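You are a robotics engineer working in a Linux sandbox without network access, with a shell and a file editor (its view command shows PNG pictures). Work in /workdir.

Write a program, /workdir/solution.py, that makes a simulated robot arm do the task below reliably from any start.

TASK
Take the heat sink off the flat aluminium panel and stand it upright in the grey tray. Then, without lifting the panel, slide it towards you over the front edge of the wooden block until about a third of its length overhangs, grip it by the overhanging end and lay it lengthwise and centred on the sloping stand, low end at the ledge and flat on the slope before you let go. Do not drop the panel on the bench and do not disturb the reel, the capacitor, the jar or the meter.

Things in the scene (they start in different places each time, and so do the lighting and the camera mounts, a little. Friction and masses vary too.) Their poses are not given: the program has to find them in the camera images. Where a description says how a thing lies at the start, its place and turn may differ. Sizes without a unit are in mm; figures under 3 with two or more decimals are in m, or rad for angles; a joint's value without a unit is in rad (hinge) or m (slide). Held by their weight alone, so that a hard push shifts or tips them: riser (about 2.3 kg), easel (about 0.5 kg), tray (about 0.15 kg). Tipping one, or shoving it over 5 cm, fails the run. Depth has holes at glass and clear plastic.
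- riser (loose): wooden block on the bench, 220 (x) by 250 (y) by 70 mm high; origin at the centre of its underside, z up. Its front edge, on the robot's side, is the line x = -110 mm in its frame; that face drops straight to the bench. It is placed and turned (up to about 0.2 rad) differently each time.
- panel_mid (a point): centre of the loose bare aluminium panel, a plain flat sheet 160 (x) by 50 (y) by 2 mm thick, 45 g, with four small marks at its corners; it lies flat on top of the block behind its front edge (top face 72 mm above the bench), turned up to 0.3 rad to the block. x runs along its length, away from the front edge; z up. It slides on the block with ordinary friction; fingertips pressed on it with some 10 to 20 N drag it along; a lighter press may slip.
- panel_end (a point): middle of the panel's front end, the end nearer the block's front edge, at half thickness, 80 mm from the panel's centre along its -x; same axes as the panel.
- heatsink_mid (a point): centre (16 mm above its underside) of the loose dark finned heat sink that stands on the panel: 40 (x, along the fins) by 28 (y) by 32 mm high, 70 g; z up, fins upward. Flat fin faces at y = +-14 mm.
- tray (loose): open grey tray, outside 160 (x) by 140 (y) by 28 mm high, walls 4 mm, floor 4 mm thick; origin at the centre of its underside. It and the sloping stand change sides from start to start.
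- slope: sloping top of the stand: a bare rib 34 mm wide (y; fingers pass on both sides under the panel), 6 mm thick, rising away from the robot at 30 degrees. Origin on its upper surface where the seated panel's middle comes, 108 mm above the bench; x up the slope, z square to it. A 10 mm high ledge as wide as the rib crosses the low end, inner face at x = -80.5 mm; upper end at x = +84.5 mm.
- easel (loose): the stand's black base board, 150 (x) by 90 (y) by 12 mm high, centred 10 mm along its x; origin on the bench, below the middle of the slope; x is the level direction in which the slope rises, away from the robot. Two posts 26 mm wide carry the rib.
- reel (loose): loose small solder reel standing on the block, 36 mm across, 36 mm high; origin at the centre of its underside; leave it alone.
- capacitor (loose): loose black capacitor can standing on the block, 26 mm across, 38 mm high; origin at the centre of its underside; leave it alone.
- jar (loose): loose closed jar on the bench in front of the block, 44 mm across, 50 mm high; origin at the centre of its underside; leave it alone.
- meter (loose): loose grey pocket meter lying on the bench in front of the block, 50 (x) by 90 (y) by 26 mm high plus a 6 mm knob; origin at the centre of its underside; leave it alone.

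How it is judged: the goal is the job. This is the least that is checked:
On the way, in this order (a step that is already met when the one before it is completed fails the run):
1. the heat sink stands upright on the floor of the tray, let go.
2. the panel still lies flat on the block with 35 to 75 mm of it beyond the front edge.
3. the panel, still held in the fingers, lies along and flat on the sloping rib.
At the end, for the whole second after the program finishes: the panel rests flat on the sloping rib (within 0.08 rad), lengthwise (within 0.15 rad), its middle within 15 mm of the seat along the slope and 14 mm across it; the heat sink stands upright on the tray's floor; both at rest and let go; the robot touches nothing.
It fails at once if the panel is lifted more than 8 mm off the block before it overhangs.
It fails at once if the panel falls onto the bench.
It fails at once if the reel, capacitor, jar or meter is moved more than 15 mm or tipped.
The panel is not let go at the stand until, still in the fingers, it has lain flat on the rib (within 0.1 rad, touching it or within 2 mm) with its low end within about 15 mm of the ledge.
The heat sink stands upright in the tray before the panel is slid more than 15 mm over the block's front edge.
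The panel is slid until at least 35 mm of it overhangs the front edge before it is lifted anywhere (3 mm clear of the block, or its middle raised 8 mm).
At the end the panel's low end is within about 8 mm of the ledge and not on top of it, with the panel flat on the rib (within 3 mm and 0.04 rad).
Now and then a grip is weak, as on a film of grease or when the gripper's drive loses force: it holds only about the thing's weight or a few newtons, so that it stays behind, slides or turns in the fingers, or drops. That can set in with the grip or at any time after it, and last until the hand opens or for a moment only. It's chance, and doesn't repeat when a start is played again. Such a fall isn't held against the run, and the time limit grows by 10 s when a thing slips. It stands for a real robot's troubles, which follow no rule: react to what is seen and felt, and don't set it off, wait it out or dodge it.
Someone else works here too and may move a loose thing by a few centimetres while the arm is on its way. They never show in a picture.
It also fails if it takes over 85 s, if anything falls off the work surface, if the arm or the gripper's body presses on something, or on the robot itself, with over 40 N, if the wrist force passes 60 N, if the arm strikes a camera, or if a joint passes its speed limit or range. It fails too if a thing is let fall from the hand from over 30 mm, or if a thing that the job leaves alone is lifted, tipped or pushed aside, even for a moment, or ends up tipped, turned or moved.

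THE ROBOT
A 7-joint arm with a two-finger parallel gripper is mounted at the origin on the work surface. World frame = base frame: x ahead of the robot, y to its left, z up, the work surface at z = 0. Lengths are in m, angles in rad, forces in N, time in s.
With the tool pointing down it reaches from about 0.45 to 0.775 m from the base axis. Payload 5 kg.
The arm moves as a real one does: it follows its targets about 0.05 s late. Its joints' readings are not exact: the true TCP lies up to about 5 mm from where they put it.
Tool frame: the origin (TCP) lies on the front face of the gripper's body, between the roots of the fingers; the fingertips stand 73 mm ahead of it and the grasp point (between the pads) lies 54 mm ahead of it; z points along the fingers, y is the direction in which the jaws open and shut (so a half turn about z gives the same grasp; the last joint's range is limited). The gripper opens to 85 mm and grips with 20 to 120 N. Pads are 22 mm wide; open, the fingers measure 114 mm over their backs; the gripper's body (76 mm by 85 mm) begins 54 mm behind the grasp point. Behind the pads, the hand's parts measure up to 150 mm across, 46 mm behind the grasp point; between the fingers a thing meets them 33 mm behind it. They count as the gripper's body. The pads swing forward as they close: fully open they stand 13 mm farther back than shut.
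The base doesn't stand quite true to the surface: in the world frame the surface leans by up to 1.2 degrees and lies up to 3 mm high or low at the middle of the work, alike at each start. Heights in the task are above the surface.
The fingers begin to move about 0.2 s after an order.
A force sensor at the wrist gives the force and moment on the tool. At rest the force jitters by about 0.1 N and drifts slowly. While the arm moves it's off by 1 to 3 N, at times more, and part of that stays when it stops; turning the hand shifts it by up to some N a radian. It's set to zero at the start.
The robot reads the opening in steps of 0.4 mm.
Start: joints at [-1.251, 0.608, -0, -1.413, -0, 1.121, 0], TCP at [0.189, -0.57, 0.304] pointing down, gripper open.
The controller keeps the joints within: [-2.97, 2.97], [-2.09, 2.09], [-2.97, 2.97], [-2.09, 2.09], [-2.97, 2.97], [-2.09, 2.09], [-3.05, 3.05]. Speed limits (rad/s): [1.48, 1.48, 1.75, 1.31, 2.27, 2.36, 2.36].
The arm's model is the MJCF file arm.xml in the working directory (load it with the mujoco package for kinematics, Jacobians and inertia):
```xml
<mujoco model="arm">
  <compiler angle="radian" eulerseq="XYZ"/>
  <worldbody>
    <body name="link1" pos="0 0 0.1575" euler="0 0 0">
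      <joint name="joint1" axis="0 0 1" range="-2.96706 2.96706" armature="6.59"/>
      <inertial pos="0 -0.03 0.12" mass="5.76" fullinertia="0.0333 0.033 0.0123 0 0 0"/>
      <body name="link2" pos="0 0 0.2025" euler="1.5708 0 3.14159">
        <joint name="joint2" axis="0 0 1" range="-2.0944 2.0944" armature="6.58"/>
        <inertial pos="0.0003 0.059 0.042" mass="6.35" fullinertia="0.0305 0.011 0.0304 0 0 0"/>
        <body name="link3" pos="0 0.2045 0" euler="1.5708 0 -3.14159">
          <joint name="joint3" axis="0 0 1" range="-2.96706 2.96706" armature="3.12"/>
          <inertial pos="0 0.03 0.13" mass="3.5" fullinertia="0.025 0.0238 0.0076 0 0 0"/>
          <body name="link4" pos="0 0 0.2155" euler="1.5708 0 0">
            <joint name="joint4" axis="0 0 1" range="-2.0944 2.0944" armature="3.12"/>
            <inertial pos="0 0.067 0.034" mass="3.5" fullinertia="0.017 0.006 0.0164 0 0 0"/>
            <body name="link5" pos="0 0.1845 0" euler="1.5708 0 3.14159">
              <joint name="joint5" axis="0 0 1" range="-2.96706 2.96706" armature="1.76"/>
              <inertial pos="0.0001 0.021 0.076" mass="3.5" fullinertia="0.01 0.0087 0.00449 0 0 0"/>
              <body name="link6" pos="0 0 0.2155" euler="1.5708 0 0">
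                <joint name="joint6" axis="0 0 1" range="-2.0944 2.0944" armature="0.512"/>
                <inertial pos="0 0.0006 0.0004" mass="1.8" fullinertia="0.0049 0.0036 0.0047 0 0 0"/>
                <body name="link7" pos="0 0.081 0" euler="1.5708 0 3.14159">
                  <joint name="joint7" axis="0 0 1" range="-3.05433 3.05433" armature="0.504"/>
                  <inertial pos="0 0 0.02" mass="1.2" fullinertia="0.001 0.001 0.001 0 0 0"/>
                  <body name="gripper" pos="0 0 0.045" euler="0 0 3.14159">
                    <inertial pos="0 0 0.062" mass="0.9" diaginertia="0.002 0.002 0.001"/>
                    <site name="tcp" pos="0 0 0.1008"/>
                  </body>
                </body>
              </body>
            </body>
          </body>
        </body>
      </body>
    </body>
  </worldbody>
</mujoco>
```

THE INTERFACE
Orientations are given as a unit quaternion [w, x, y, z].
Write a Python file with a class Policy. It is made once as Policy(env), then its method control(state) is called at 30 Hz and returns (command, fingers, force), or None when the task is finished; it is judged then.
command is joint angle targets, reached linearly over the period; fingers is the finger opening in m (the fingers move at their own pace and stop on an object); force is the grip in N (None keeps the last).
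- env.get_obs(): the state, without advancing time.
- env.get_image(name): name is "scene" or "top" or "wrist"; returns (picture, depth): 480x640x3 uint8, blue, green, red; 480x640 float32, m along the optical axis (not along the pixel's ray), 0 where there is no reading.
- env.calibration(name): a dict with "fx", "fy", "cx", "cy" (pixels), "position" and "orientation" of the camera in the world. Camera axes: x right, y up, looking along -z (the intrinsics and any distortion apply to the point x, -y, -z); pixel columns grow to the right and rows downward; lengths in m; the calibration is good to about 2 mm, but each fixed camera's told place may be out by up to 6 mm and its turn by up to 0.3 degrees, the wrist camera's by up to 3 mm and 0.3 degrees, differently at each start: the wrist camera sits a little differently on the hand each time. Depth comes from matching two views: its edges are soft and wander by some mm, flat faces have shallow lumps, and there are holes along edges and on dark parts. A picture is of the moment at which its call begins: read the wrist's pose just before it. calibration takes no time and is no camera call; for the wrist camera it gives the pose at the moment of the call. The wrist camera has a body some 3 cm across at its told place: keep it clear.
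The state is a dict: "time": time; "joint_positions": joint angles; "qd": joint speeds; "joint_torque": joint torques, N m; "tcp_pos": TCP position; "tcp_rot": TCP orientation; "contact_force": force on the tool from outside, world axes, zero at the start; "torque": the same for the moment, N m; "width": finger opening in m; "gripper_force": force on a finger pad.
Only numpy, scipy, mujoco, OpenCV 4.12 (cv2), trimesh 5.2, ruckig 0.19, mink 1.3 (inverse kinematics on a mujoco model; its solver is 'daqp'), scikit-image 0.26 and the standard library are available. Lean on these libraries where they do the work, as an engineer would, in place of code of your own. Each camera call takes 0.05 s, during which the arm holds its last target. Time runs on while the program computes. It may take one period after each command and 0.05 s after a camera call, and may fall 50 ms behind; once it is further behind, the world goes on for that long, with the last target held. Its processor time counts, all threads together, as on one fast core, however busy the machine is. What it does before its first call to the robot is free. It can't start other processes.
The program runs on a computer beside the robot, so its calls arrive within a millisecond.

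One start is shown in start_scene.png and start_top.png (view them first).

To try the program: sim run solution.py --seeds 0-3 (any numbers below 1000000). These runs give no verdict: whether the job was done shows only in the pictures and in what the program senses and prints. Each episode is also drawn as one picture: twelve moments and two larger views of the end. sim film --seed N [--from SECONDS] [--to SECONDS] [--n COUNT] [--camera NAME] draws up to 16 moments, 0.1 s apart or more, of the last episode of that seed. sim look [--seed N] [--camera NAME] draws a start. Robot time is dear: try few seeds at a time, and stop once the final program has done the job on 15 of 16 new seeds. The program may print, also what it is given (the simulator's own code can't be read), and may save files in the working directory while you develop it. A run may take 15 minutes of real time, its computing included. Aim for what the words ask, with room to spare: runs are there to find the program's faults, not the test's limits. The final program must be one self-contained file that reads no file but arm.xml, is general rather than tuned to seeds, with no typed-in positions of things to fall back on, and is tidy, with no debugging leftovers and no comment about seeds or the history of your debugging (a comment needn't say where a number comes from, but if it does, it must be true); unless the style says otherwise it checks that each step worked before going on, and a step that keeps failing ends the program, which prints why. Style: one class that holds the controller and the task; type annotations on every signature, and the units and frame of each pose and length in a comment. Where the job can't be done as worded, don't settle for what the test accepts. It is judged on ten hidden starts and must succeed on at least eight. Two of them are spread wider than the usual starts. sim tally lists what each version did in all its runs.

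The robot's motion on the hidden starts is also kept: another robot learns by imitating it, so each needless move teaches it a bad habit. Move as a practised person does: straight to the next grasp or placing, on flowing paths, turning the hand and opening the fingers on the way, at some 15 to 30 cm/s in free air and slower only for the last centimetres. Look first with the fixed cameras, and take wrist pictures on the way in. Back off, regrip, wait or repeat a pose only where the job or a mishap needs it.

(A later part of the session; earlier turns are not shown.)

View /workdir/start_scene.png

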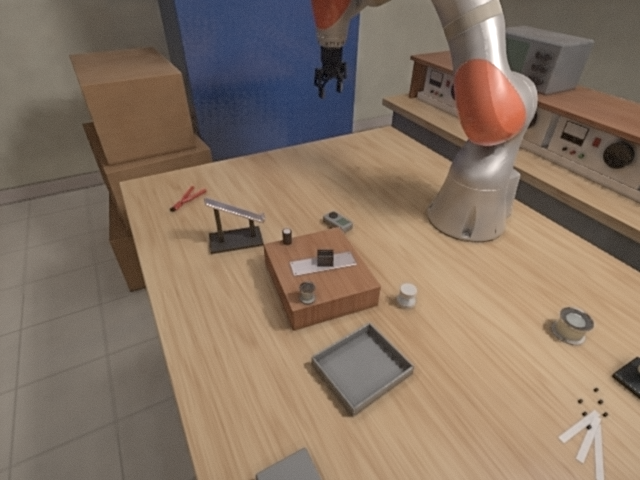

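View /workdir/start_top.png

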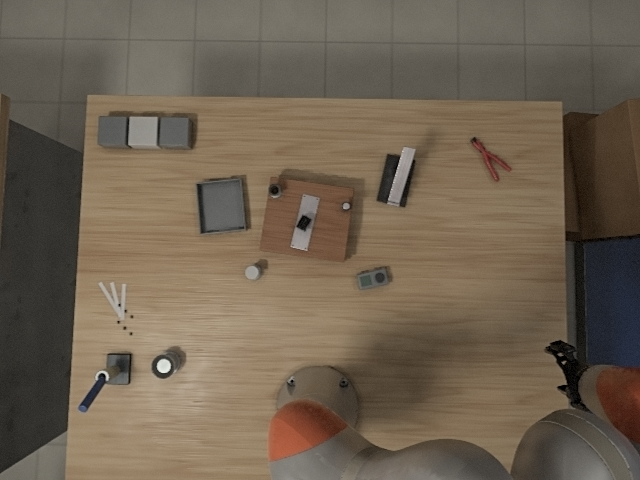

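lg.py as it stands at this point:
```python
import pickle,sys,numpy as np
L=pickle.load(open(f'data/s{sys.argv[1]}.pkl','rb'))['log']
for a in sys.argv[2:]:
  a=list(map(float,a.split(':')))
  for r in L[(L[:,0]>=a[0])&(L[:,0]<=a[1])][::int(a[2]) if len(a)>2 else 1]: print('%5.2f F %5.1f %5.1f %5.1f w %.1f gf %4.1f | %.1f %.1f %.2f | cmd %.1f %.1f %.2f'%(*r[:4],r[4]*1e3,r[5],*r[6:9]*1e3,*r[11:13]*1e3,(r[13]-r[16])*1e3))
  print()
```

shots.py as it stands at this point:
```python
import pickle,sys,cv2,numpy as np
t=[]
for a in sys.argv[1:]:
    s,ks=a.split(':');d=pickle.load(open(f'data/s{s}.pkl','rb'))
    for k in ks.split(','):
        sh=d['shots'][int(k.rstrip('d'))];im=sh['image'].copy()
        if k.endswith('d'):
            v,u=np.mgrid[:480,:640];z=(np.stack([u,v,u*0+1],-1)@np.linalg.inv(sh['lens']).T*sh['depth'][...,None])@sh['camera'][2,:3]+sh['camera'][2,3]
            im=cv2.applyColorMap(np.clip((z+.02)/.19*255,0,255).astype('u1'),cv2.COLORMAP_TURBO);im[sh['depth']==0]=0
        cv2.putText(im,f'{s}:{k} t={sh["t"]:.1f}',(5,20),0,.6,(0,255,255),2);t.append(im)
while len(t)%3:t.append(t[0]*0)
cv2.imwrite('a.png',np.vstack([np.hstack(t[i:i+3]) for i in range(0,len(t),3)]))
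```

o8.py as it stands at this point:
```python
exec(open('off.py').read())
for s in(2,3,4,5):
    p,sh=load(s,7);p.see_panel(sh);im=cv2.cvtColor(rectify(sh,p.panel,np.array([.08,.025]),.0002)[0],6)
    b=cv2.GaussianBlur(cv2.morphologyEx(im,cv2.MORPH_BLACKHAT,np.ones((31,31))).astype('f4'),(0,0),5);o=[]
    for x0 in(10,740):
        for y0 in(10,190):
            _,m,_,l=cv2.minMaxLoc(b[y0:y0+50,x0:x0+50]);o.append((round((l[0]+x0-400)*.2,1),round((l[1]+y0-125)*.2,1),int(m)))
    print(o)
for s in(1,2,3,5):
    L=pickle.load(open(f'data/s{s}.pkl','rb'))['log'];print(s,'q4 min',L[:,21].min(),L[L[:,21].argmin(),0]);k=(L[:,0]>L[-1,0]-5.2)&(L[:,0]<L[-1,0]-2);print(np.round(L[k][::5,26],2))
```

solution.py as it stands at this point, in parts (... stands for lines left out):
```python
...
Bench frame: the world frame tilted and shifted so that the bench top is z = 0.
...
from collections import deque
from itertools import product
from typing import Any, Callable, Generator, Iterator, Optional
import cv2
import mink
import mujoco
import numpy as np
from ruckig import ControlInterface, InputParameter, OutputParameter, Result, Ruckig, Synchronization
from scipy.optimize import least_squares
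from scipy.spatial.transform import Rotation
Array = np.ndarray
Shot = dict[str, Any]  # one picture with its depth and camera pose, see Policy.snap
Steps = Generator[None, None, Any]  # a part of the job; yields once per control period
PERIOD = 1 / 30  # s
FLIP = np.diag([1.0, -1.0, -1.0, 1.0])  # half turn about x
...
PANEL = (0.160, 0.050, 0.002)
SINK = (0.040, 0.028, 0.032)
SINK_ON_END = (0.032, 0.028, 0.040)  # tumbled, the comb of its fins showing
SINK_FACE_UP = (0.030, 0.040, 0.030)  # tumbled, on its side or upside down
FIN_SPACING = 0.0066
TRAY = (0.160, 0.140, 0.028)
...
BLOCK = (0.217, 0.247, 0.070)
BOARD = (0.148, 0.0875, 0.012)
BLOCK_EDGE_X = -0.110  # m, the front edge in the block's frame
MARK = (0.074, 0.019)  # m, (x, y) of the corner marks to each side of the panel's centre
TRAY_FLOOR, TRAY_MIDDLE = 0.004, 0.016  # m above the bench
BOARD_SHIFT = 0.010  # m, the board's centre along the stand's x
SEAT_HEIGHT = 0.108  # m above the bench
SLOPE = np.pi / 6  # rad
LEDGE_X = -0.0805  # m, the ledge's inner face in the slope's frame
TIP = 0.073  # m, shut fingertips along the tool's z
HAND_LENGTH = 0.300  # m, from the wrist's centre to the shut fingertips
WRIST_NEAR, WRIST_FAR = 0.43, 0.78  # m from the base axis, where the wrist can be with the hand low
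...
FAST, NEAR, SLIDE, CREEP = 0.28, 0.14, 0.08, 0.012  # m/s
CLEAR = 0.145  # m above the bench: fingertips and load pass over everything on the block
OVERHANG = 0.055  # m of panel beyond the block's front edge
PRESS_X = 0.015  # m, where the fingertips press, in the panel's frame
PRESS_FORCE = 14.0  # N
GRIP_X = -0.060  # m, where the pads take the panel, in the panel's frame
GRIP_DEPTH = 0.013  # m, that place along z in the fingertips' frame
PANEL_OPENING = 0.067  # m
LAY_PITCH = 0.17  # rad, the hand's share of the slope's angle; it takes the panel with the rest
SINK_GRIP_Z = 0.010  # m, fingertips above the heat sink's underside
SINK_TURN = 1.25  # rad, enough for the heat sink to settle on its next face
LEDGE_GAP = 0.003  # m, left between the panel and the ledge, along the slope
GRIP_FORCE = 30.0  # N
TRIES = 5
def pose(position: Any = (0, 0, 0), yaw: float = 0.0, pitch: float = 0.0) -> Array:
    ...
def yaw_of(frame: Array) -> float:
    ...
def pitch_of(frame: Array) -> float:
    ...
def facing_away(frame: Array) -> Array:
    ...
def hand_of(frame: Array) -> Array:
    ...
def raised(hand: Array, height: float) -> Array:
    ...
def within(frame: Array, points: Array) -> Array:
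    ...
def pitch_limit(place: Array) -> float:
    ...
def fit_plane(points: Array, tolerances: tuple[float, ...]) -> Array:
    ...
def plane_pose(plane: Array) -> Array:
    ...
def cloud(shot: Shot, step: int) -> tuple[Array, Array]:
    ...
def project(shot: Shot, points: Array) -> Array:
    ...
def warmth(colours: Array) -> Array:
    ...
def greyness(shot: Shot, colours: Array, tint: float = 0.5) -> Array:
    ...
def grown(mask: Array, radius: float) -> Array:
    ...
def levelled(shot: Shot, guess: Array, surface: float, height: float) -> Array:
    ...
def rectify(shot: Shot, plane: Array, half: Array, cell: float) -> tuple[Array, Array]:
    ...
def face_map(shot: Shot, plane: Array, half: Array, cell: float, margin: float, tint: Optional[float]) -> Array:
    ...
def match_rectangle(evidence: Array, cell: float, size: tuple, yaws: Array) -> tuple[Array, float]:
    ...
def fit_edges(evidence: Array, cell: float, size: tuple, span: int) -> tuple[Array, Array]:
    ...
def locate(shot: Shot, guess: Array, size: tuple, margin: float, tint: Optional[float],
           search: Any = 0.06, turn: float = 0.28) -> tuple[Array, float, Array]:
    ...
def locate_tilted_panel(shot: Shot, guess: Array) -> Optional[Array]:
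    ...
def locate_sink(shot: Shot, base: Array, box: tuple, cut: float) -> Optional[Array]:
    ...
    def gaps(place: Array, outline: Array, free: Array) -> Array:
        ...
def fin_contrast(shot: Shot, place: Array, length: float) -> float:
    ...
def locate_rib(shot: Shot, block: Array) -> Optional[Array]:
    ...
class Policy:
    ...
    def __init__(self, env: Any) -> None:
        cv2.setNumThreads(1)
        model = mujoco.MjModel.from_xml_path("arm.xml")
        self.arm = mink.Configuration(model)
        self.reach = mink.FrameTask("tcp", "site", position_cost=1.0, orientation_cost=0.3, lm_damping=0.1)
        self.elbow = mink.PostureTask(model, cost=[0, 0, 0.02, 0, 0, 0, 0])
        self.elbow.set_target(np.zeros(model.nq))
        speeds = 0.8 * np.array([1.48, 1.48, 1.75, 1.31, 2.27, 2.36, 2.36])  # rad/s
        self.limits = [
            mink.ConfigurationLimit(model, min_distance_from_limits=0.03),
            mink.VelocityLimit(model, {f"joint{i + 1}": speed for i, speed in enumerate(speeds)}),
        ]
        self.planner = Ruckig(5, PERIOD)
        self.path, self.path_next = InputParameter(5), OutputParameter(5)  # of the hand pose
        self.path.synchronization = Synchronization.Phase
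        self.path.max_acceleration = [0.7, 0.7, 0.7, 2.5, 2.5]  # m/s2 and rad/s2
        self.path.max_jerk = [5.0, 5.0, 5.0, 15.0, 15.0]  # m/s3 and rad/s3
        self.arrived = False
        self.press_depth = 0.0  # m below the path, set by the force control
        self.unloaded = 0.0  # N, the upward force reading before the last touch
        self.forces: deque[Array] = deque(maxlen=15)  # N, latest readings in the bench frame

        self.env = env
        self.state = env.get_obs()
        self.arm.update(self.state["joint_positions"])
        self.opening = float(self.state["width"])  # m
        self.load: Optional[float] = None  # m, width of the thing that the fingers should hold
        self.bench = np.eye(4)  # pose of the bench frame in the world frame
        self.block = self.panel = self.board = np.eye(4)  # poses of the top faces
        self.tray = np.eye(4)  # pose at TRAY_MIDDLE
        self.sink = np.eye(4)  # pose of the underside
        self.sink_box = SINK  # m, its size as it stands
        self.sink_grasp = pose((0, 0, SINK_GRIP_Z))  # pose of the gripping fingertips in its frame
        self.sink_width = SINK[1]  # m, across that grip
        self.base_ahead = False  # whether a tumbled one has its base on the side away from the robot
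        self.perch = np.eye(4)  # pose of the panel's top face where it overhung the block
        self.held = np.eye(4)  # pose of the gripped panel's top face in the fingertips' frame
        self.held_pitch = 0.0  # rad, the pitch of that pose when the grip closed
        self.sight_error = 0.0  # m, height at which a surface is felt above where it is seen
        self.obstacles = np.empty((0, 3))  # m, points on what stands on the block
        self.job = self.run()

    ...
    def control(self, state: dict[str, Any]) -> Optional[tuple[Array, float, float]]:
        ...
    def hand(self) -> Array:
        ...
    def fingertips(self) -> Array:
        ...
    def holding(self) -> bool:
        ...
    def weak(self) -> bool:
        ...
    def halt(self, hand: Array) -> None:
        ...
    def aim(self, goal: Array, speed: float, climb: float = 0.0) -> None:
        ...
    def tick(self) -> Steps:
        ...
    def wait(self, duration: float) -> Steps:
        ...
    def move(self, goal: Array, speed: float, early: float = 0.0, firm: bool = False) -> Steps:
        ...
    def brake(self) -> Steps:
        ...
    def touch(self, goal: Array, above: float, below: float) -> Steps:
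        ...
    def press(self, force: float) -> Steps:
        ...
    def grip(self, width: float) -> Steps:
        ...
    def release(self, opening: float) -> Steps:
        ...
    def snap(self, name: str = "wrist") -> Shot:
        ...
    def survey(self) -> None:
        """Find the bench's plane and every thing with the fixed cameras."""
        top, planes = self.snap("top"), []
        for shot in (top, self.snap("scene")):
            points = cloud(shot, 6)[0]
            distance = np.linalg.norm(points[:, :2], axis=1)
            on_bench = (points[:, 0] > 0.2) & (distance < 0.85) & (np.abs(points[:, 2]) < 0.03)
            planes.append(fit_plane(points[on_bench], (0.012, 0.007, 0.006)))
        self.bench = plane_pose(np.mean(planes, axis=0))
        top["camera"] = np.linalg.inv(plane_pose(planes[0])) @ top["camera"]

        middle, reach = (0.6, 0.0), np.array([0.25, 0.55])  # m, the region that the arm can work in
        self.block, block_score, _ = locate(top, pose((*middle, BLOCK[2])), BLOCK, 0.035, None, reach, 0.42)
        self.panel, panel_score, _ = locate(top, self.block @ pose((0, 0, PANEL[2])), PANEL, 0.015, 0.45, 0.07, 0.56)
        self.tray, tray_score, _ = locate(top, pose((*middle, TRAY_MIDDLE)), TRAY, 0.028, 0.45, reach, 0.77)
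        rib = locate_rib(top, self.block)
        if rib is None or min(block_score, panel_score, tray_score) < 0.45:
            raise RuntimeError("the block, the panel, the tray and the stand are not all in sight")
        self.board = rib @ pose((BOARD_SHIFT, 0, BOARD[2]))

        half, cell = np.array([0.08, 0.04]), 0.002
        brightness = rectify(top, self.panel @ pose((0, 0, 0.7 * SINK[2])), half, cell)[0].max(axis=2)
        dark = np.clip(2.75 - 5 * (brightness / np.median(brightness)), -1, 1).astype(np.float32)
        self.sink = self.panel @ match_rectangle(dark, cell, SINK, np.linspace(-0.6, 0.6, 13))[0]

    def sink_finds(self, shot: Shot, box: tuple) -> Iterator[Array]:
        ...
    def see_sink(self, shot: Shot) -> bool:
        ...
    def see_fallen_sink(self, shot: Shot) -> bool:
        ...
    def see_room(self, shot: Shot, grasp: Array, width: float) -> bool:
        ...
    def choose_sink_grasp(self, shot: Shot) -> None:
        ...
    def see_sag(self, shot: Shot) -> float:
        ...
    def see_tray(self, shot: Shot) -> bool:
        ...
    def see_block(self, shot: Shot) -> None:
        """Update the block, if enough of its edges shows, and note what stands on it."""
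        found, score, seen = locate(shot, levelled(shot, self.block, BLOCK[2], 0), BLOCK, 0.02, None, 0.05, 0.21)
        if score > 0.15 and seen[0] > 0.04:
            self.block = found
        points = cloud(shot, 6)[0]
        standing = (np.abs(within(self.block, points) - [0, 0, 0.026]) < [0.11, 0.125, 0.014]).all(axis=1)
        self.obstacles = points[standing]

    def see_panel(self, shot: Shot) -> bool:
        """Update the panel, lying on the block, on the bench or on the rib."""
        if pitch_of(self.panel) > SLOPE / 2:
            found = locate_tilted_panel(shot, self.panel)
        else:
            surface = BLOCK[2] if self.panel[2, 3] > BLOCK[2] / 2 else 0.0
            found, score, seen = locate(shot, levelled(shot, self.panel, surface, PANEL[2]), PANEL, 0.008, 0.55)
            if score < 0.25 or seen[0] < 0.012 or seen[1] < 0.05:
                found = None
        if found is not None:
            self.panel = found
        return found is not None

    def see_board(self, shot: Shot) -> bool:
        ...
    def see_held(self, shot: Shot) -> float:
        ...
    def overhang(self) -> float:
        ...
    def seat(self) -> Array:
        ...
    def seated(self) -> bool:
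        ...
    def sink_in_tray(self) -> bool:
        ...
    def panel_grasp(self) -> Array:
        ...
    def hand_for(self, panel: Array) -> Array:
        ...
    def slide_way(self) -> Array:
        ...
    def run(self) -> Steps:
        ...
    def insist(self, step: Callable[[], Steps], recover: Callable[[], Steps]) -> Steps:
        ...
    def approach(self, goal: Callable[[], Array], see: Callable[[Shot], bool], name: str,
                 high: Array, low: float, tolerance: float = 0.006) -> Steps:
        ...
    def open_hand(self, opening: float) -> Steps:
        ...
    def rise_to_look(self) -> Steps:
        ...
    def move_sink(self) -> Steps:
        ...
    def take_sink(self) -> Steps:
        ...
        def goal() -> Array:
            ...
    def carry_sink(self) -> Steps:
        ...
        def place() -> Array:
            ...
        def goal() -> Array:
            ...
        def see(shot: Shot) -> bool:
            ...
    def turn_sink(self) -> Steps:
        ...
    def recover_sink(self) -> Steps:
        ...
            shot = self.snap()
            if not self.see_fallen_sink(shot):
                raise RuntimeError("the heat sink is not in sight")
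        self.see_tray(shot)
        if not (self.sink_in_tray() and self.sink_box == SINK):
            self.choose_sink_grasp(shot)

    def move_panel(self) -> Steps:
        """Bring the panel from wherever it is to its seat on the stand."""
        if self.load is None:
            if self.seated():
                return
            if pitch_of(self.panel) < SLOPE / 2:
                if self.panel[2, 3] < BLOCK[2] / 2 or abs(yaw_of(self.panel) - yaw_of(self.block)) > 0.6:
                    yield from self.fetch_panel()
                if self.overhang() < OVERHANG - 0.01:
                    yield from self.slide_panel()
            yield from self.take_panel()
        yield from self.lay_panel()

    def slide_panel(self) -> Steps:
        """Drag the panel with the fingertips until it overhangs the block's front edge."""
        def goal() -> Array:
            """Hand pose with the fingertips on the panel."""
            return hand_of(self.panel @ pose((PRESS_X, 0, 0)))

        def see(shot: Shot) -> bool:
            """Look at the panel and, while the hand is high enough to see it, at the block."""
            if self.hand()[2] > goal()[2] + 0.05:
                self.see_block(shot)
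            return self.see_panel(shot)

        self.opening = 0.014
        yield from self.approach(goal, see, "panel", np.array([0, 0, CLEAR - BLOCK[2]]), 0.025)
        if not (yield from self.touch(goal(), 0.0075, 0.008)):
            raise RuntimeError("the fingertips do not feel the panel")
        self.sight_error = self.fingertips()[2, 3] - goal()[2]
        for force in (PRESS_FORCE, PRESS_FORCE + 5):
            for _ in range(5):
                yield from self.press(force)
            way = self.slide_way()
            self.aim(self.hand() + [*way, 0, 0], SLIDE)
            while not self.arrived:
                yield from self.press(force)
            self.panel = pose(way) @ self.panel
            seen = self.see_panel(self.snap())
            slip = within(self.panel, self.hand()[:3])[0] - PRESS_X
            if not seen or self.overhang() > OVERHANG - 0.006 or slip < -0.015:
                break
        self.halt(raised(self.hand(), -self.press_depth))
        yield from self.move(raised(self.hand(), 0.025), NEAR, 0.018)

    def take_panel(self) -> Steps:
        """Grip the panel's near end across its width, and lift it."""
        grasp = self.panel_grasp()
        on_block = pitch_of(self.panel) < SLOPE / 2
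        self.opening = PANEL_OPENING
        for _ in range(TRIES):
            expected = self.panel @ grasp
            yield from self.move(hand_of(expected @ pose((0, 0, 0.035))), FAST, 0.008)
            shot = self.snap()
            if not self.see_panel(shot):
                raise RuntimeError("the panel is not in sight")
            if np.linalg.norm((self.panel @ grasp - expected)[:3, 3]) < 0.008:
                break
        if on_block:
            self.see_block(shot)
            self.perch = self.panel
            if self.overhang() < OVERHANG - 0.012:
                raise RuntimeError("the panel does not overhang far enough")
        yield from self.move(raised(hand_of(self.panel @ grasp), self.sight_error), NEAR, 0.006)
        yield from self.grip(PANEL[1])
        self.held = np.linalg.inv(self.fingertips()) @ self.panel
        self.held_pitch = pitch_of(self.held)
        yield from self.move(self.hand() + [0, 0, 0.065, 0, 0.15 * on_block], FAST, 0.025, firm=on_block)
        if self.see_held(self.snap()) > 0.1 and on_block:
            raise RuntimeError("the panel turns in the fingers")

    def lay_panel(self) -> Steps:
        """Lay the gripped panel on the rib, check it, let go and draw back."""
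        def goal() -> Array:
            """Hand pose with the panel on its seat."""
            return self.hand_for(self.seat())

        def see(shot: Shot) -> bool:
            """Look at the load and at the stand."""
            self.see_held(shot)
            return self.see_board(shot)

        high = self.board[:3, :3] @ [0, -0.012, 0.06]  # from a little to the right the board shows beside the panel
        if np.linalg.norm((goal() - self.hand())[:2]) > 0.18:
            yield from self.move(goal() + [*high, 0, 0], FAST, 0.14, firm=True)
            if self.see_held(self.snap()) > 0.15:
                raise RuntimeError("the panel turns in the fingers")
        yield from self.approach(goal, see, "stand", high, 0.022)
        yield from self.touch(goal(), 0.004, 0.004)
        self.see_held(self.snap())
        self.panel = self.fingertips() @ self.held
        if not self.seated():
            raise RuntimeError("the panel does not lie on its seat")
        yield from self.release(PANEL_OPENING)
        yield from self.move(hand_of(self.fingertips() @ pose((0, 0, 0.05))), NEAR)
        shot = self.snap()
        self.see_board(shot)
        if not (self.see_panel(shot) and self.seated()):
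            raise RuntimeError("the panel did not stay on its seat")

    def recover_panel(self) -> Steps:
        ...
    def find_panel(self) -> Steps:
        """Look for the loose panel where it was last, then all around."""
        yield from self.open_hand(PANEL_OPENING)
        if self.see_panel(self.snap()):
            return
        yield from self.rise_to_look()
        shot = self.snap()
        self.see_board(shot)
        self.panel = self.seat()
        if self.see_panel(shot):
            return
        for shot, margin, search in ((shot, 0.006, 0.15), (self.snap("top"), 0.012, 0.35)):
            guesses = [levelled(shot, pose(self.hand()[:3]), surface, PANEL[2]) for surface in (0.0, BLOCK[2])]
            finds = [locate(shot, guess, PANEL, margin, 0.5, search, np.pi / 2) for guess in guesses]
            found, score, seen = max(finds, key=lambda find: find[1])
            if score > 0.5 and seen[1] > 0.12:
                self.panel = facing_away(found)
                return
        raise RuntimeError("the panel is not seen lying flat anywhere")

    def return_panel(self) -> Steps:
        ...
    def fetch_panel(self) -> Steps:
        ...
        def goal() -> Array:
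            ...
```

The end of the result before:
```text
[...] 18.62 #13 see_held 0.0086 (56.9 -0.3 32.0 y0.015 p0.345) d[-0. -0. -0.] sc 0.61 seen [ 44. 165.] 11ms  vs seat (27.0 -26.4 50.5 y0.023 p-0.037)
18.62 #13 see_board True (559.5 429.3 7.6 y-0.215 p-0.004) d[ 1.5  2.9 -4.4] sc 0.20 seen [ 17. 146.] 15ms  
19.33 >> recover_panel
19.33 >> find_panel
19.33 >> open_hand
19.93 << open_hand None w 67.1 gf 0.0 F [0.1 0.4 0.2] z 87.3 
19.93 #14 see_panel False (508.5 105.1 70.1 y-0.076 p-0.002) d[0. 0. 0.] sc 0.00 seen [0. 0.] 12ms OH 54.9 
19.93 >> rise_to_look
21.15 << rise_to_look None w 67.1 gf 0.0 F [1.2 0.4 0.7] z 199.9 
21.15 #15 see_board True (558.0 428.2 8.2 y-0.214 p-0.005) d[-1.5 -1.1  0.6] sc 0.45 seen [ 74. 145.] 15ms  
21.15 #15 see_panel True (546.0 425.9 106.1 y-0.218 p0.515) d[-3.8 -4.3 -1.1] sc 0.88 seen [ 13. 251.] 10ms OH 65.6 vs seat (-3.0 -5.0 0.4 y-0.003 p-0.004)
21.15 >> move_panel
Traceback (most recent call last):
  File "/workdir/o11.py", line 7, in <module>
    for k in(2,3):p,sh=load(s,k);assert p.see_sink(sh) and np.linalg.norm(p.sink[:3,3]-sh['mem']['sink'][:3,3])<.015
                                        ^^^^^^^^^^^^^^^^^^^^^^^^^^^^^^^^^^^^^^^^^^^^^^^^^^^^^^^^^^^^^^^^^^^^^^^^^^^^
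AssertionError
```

```bash
cd /workdir; python lg.py 10 15.25:15.75; python shots.py 8:14,14d,17 10:10,11,12
```

View /workdir/a.png

```text
15.25 F  -0.0  -0.2   0.6 w 48.9 gf 19.3 | 414.5 26.8 61.04 | cmd 414.5 26.8 61.04
15.28 F   0.1  -0.3   1.5 w 48.5 gf 31.7 | 414.5 26.8 61.05 | cmd 414.5 26.8 61.04
15.32 F  -0.1  -0.3   1.4 w 48.5 gf 31.7 | 414.5 26.8 61.07 | cmd 414.5 26.8 61.04
15.35 F  -0.2  -0.2   1.6 w 48.5 gf 31.7 | 414.5 26.8 61.07 | cmd 414.5 26.8 61.07
15.38 F  -0.3  -0.5   1.3 w 48.5 gf 31.7 | 414.5 26.8 61.07 | cmd 414.5 26.8 61.29
15.42 F   0.1  -0.2   1.0 w 48.5 gf 31.7 | 414.5 26.8 61.10 | cmd 414.5 26.8 61.87
15.45 F   0.1  -0.4  -0.4 w 48.5 gf 31.4 | 414.5 26.8 61.25 | cmd 414.5 26.8 63.02
15.48 F   0.4  -0.4  -1.4 w 48.5 gf 31.3 | 414.5 26.8 61.70 | cmd 414.5 26.8 64.88
15.52 F   0.5  -0.7  -2.0 w 49.6 gf 10.9 | 414.4 26.8 62.61 | cmd 414.5 26.8 67.53
15.55 F   1.0  -0.4  -2.3 w 49.6 gf  4.6 | 414.4 26.8 64.19 | cmd 414.5 26.8 70.95
15.58 F   0.8  -0.8  -1.6 w 50.0 gf  1.6 | 414.4 26.8 66.51 | cmd 414.5 26.8 75.14
15.62 F   0.2  -1.1  -1.6 w 50.0 gf  0.9 | 414.4 26.8 69.62 | cmd 414.5 26.8 79.97
15.65 F   0.4  -0.4  -1.2 w 49.6 gf  0.0 | 414.4 26.8 73.49 | cmd 414.5 26.8 85.26
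15.68 F  -0.7  -1.2  -0.1 w 47.4 gf  0.0 | 414.5 26.8 78.06 | cmd 414.5 26.8 90.83
15.72 F  -0.3  -0.7  -0.7 w 42.8 gf  0.0 | 414.5 26.8 83.16 | cmd 414.5 26.8 96.48
15.75 F  -0.1  -1.1   0.0 w 37.5 gf  0.0 | 414.5 26.8 88.63 | cmd 414.5 26.8 102.04
```

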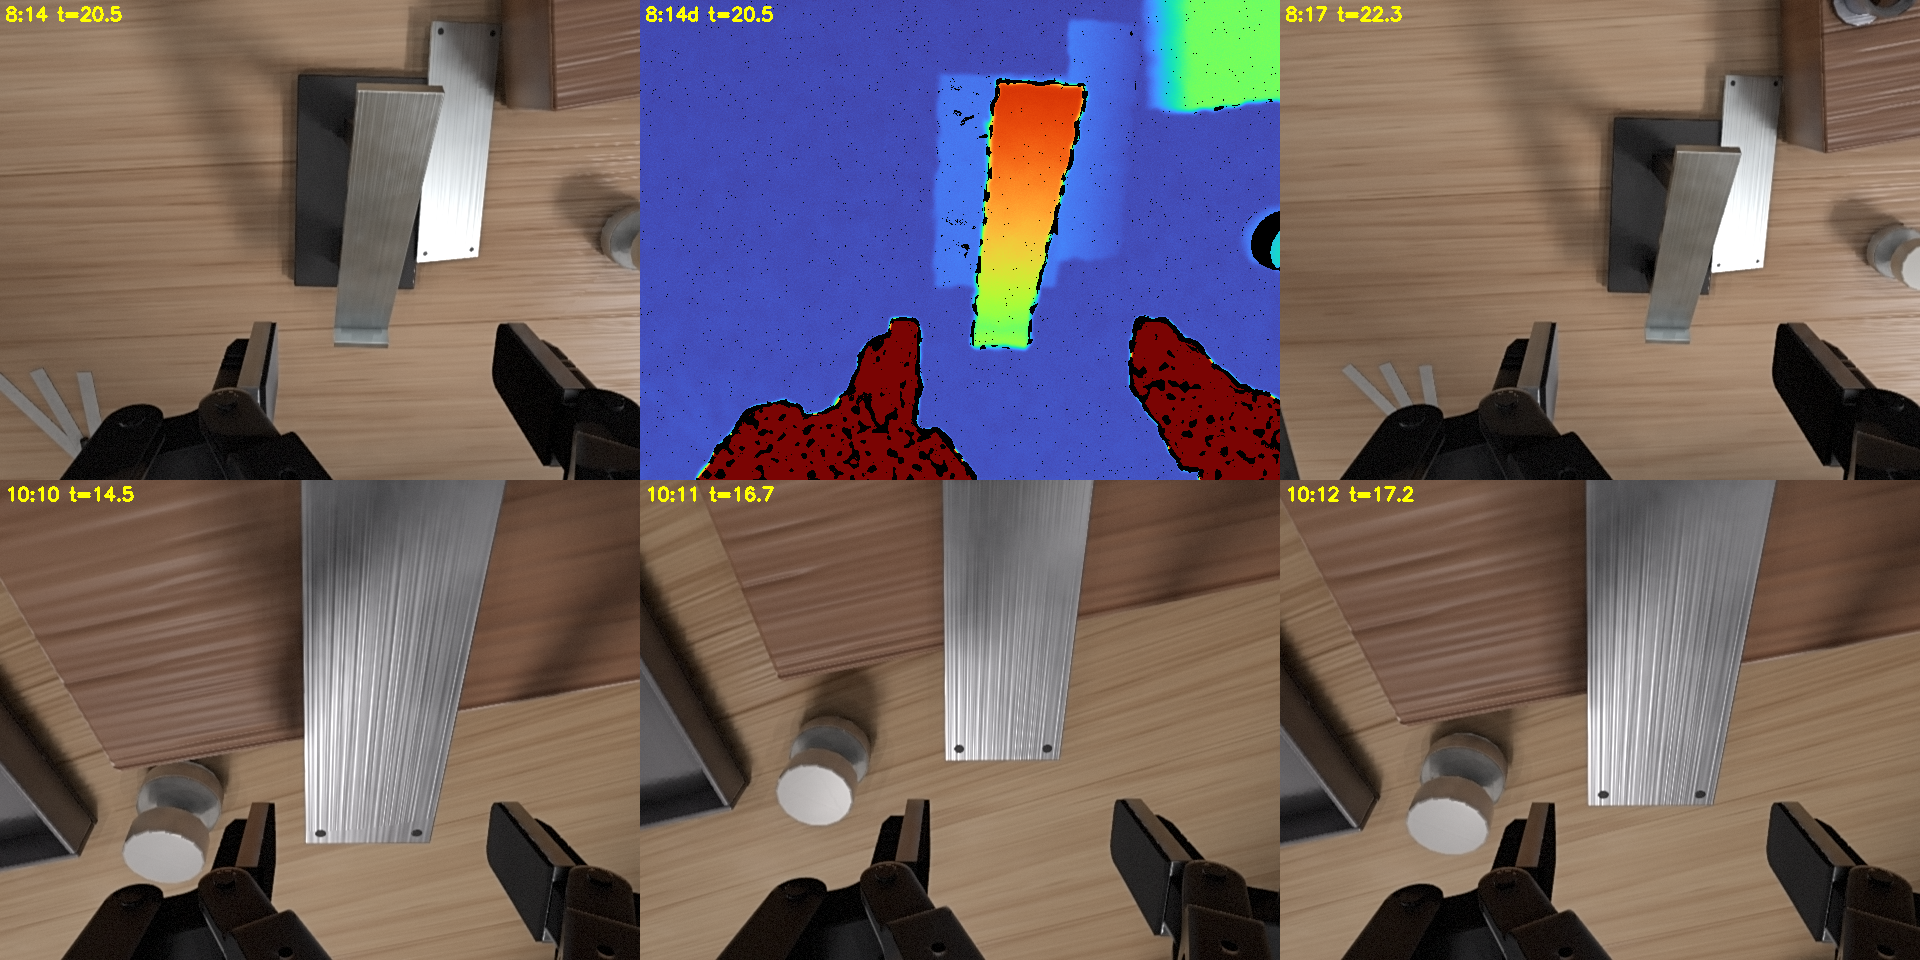

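```bash
cd /workdir; python - <<'E'
s=open('solution.py').read()
def rep(a,b,n=1):
    global s
    assert s.count(a)>=1,a
    s=s.replace(a,b)
def between(a,b,new):
    global s
    i=s.index(a);j=s.index(b,i);s=s[:i]+new+s[j:]
between('''        points = cloud(shot, 6)[0]
        standing''',"    def see_panel",'''        tops, half, cell = self.block @ pose((0, 0, 0.035)), np.array([0.12, 0.135]), 0.003
        standing = np.abs(rectify(shot, tops, half, cell)[1]) < 0.01
        standing = cv2.morphologyEx(standing.astype(np.uint8), cv2.MORPH_OPEN, np.ones((2, 2), np.uint8))
        rows, cols = np.nonzero(standing)
        self.obstacles = (np.column_stack([cols, rows]) * cell - half) @ tops[:3, :2].T + tops[:3, 3]

''')
rep("        self.perch = np.eye(4)  # pose of the panel's top face where it overhung the block\n","        self.perch: Optional[Array] = None  # pose of the panel's top face when it was gripped on the block\n        self.laid = False  # whether the panel has lain on its seat while in the fingers\n")
between("    def move_panel(","    def slide_panel",'''    def move_panel(self) -> Steps:
        """Bring the panel from wherever it is to its seat on the stand."""
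        if self.load is None:
            if self.laid and self.seated():
                return
            if pitch_of(self.panel) < SLOPE / 2:
                astray = self.panel[2, 3] < BLOCK[2] / 2 or abs(yaw_of(self.panel) - yaw_of(self.block)) > 0.6
                if astray and self.perch is not None:
                    yield from self.fetch_panel()
                if self.overhang() < OVERHANG - 0.01:
                    yield from self.slide_panel()
            yield from self.take_panel()
        yield from self.lay_panel()

''')
rep('''            raise RuntimeError("the panel does not lie on its seat")
''','''            raise RuntimeError("the panel does not lie on its seat")
        self.laid = True
''')
rep('''            self.perch = self.panel
            if self.overhang() < OVERHANG - 0.012:
                raise RuntimeError("the panel does not overhang far enough")
''','''            if self.overhang() < OVERHANG - 0.012:
                raise RuntimeError("the panel does not overhang far enough")
            self.perch = self.panel
''')
between("        yield from self.open_hand(PANEL_OPENING)\n","        for shot, margin, search",'''        yield from self.open_hand(PANEL_OPENING)
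        for rise in (False, True):
            if rise:
                yield from self.rise_to_look()
            shot = self.snap()
            self.see_board(shot)
            for self.panel in (self.panel, self.seat()):
                if self.see_panel(shot):
                    return
''')
rep('''            for self.panel in (self.panel, self.seat()):
                if self.see_panel(shot):
                    return
''','''            for guess in (last, self.seat()):
                self.panel = guess
                if self.see_panel(shot):
                    return
        self.panel = last
''')
rep("        for rise in (False, True):","        last = self.panel\n        for rise in (False, True):")
rep('"""Look for the loose panel where it was last, then all around."""','"""Look for the loose panel where it was last and on the stand, then all around."""')
open('solution.py','w').write(s)
E
python - <<'E'
exec(open('/workdir/off.py').read())
for s in (0,1,2,4,5,6,7,8,9,10,11):
    d=pickle.load(open(f'data/s{s}.pkl','rb'));k=[i for i,x in enumerate(d['shots']) if x['by']=='approach' and abs(x['tips'][2,3]-.15)<.02 and x['mem']['sink'][2,3]<.03 and np.linalg.norm(x['tips'][:2,3]-x['mem']['panel'][:2,3])<.06]
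    if not k:continue
    p,sh=load(s,k[0]);p.see_block(sh);p.see_panel(sh);w=p.slide_way();o=within(p.block,p.obstacles);pp=within(p.panel,p.obstacles)[:,:2]
    print(s,'slant %.2f'%(-(w@p.block[:3,1])/(w@p.block[:3,0])),len(o),'min|y| %.0f'%(abs(o[:,1]).min()*1e3),'room %.0f'%((abs(pp)-[.08,.025]).max(1).min()*1e3))
E
awk 'length>120{print FILENAME": "FNR}' solution.py; wc -l solution.py
```

```text
0 slant 0.00 43 min|y| 90 room 55
1 slant 0.00 66 min|y| 108 room 85
2 slant -0.00 110 min|y| 81 room 50
4 slant 0.00 55 min|y| 87 room 26
5 slant 0.00 120 min|y| 90 room 52
6 slant -0.00 35 min|y| 84 room 52
7 slant 0.00 99 min|y| 84 room 51
8 slant 0.00 73 min|y| 81 room 63
9 slant 0.00 113 min|y| 84 room 53
10 slant -0.00 70 min|y| 87 room 62
11 slant 0.00 129 min|y| 84 room 52
1101 solution.py
```

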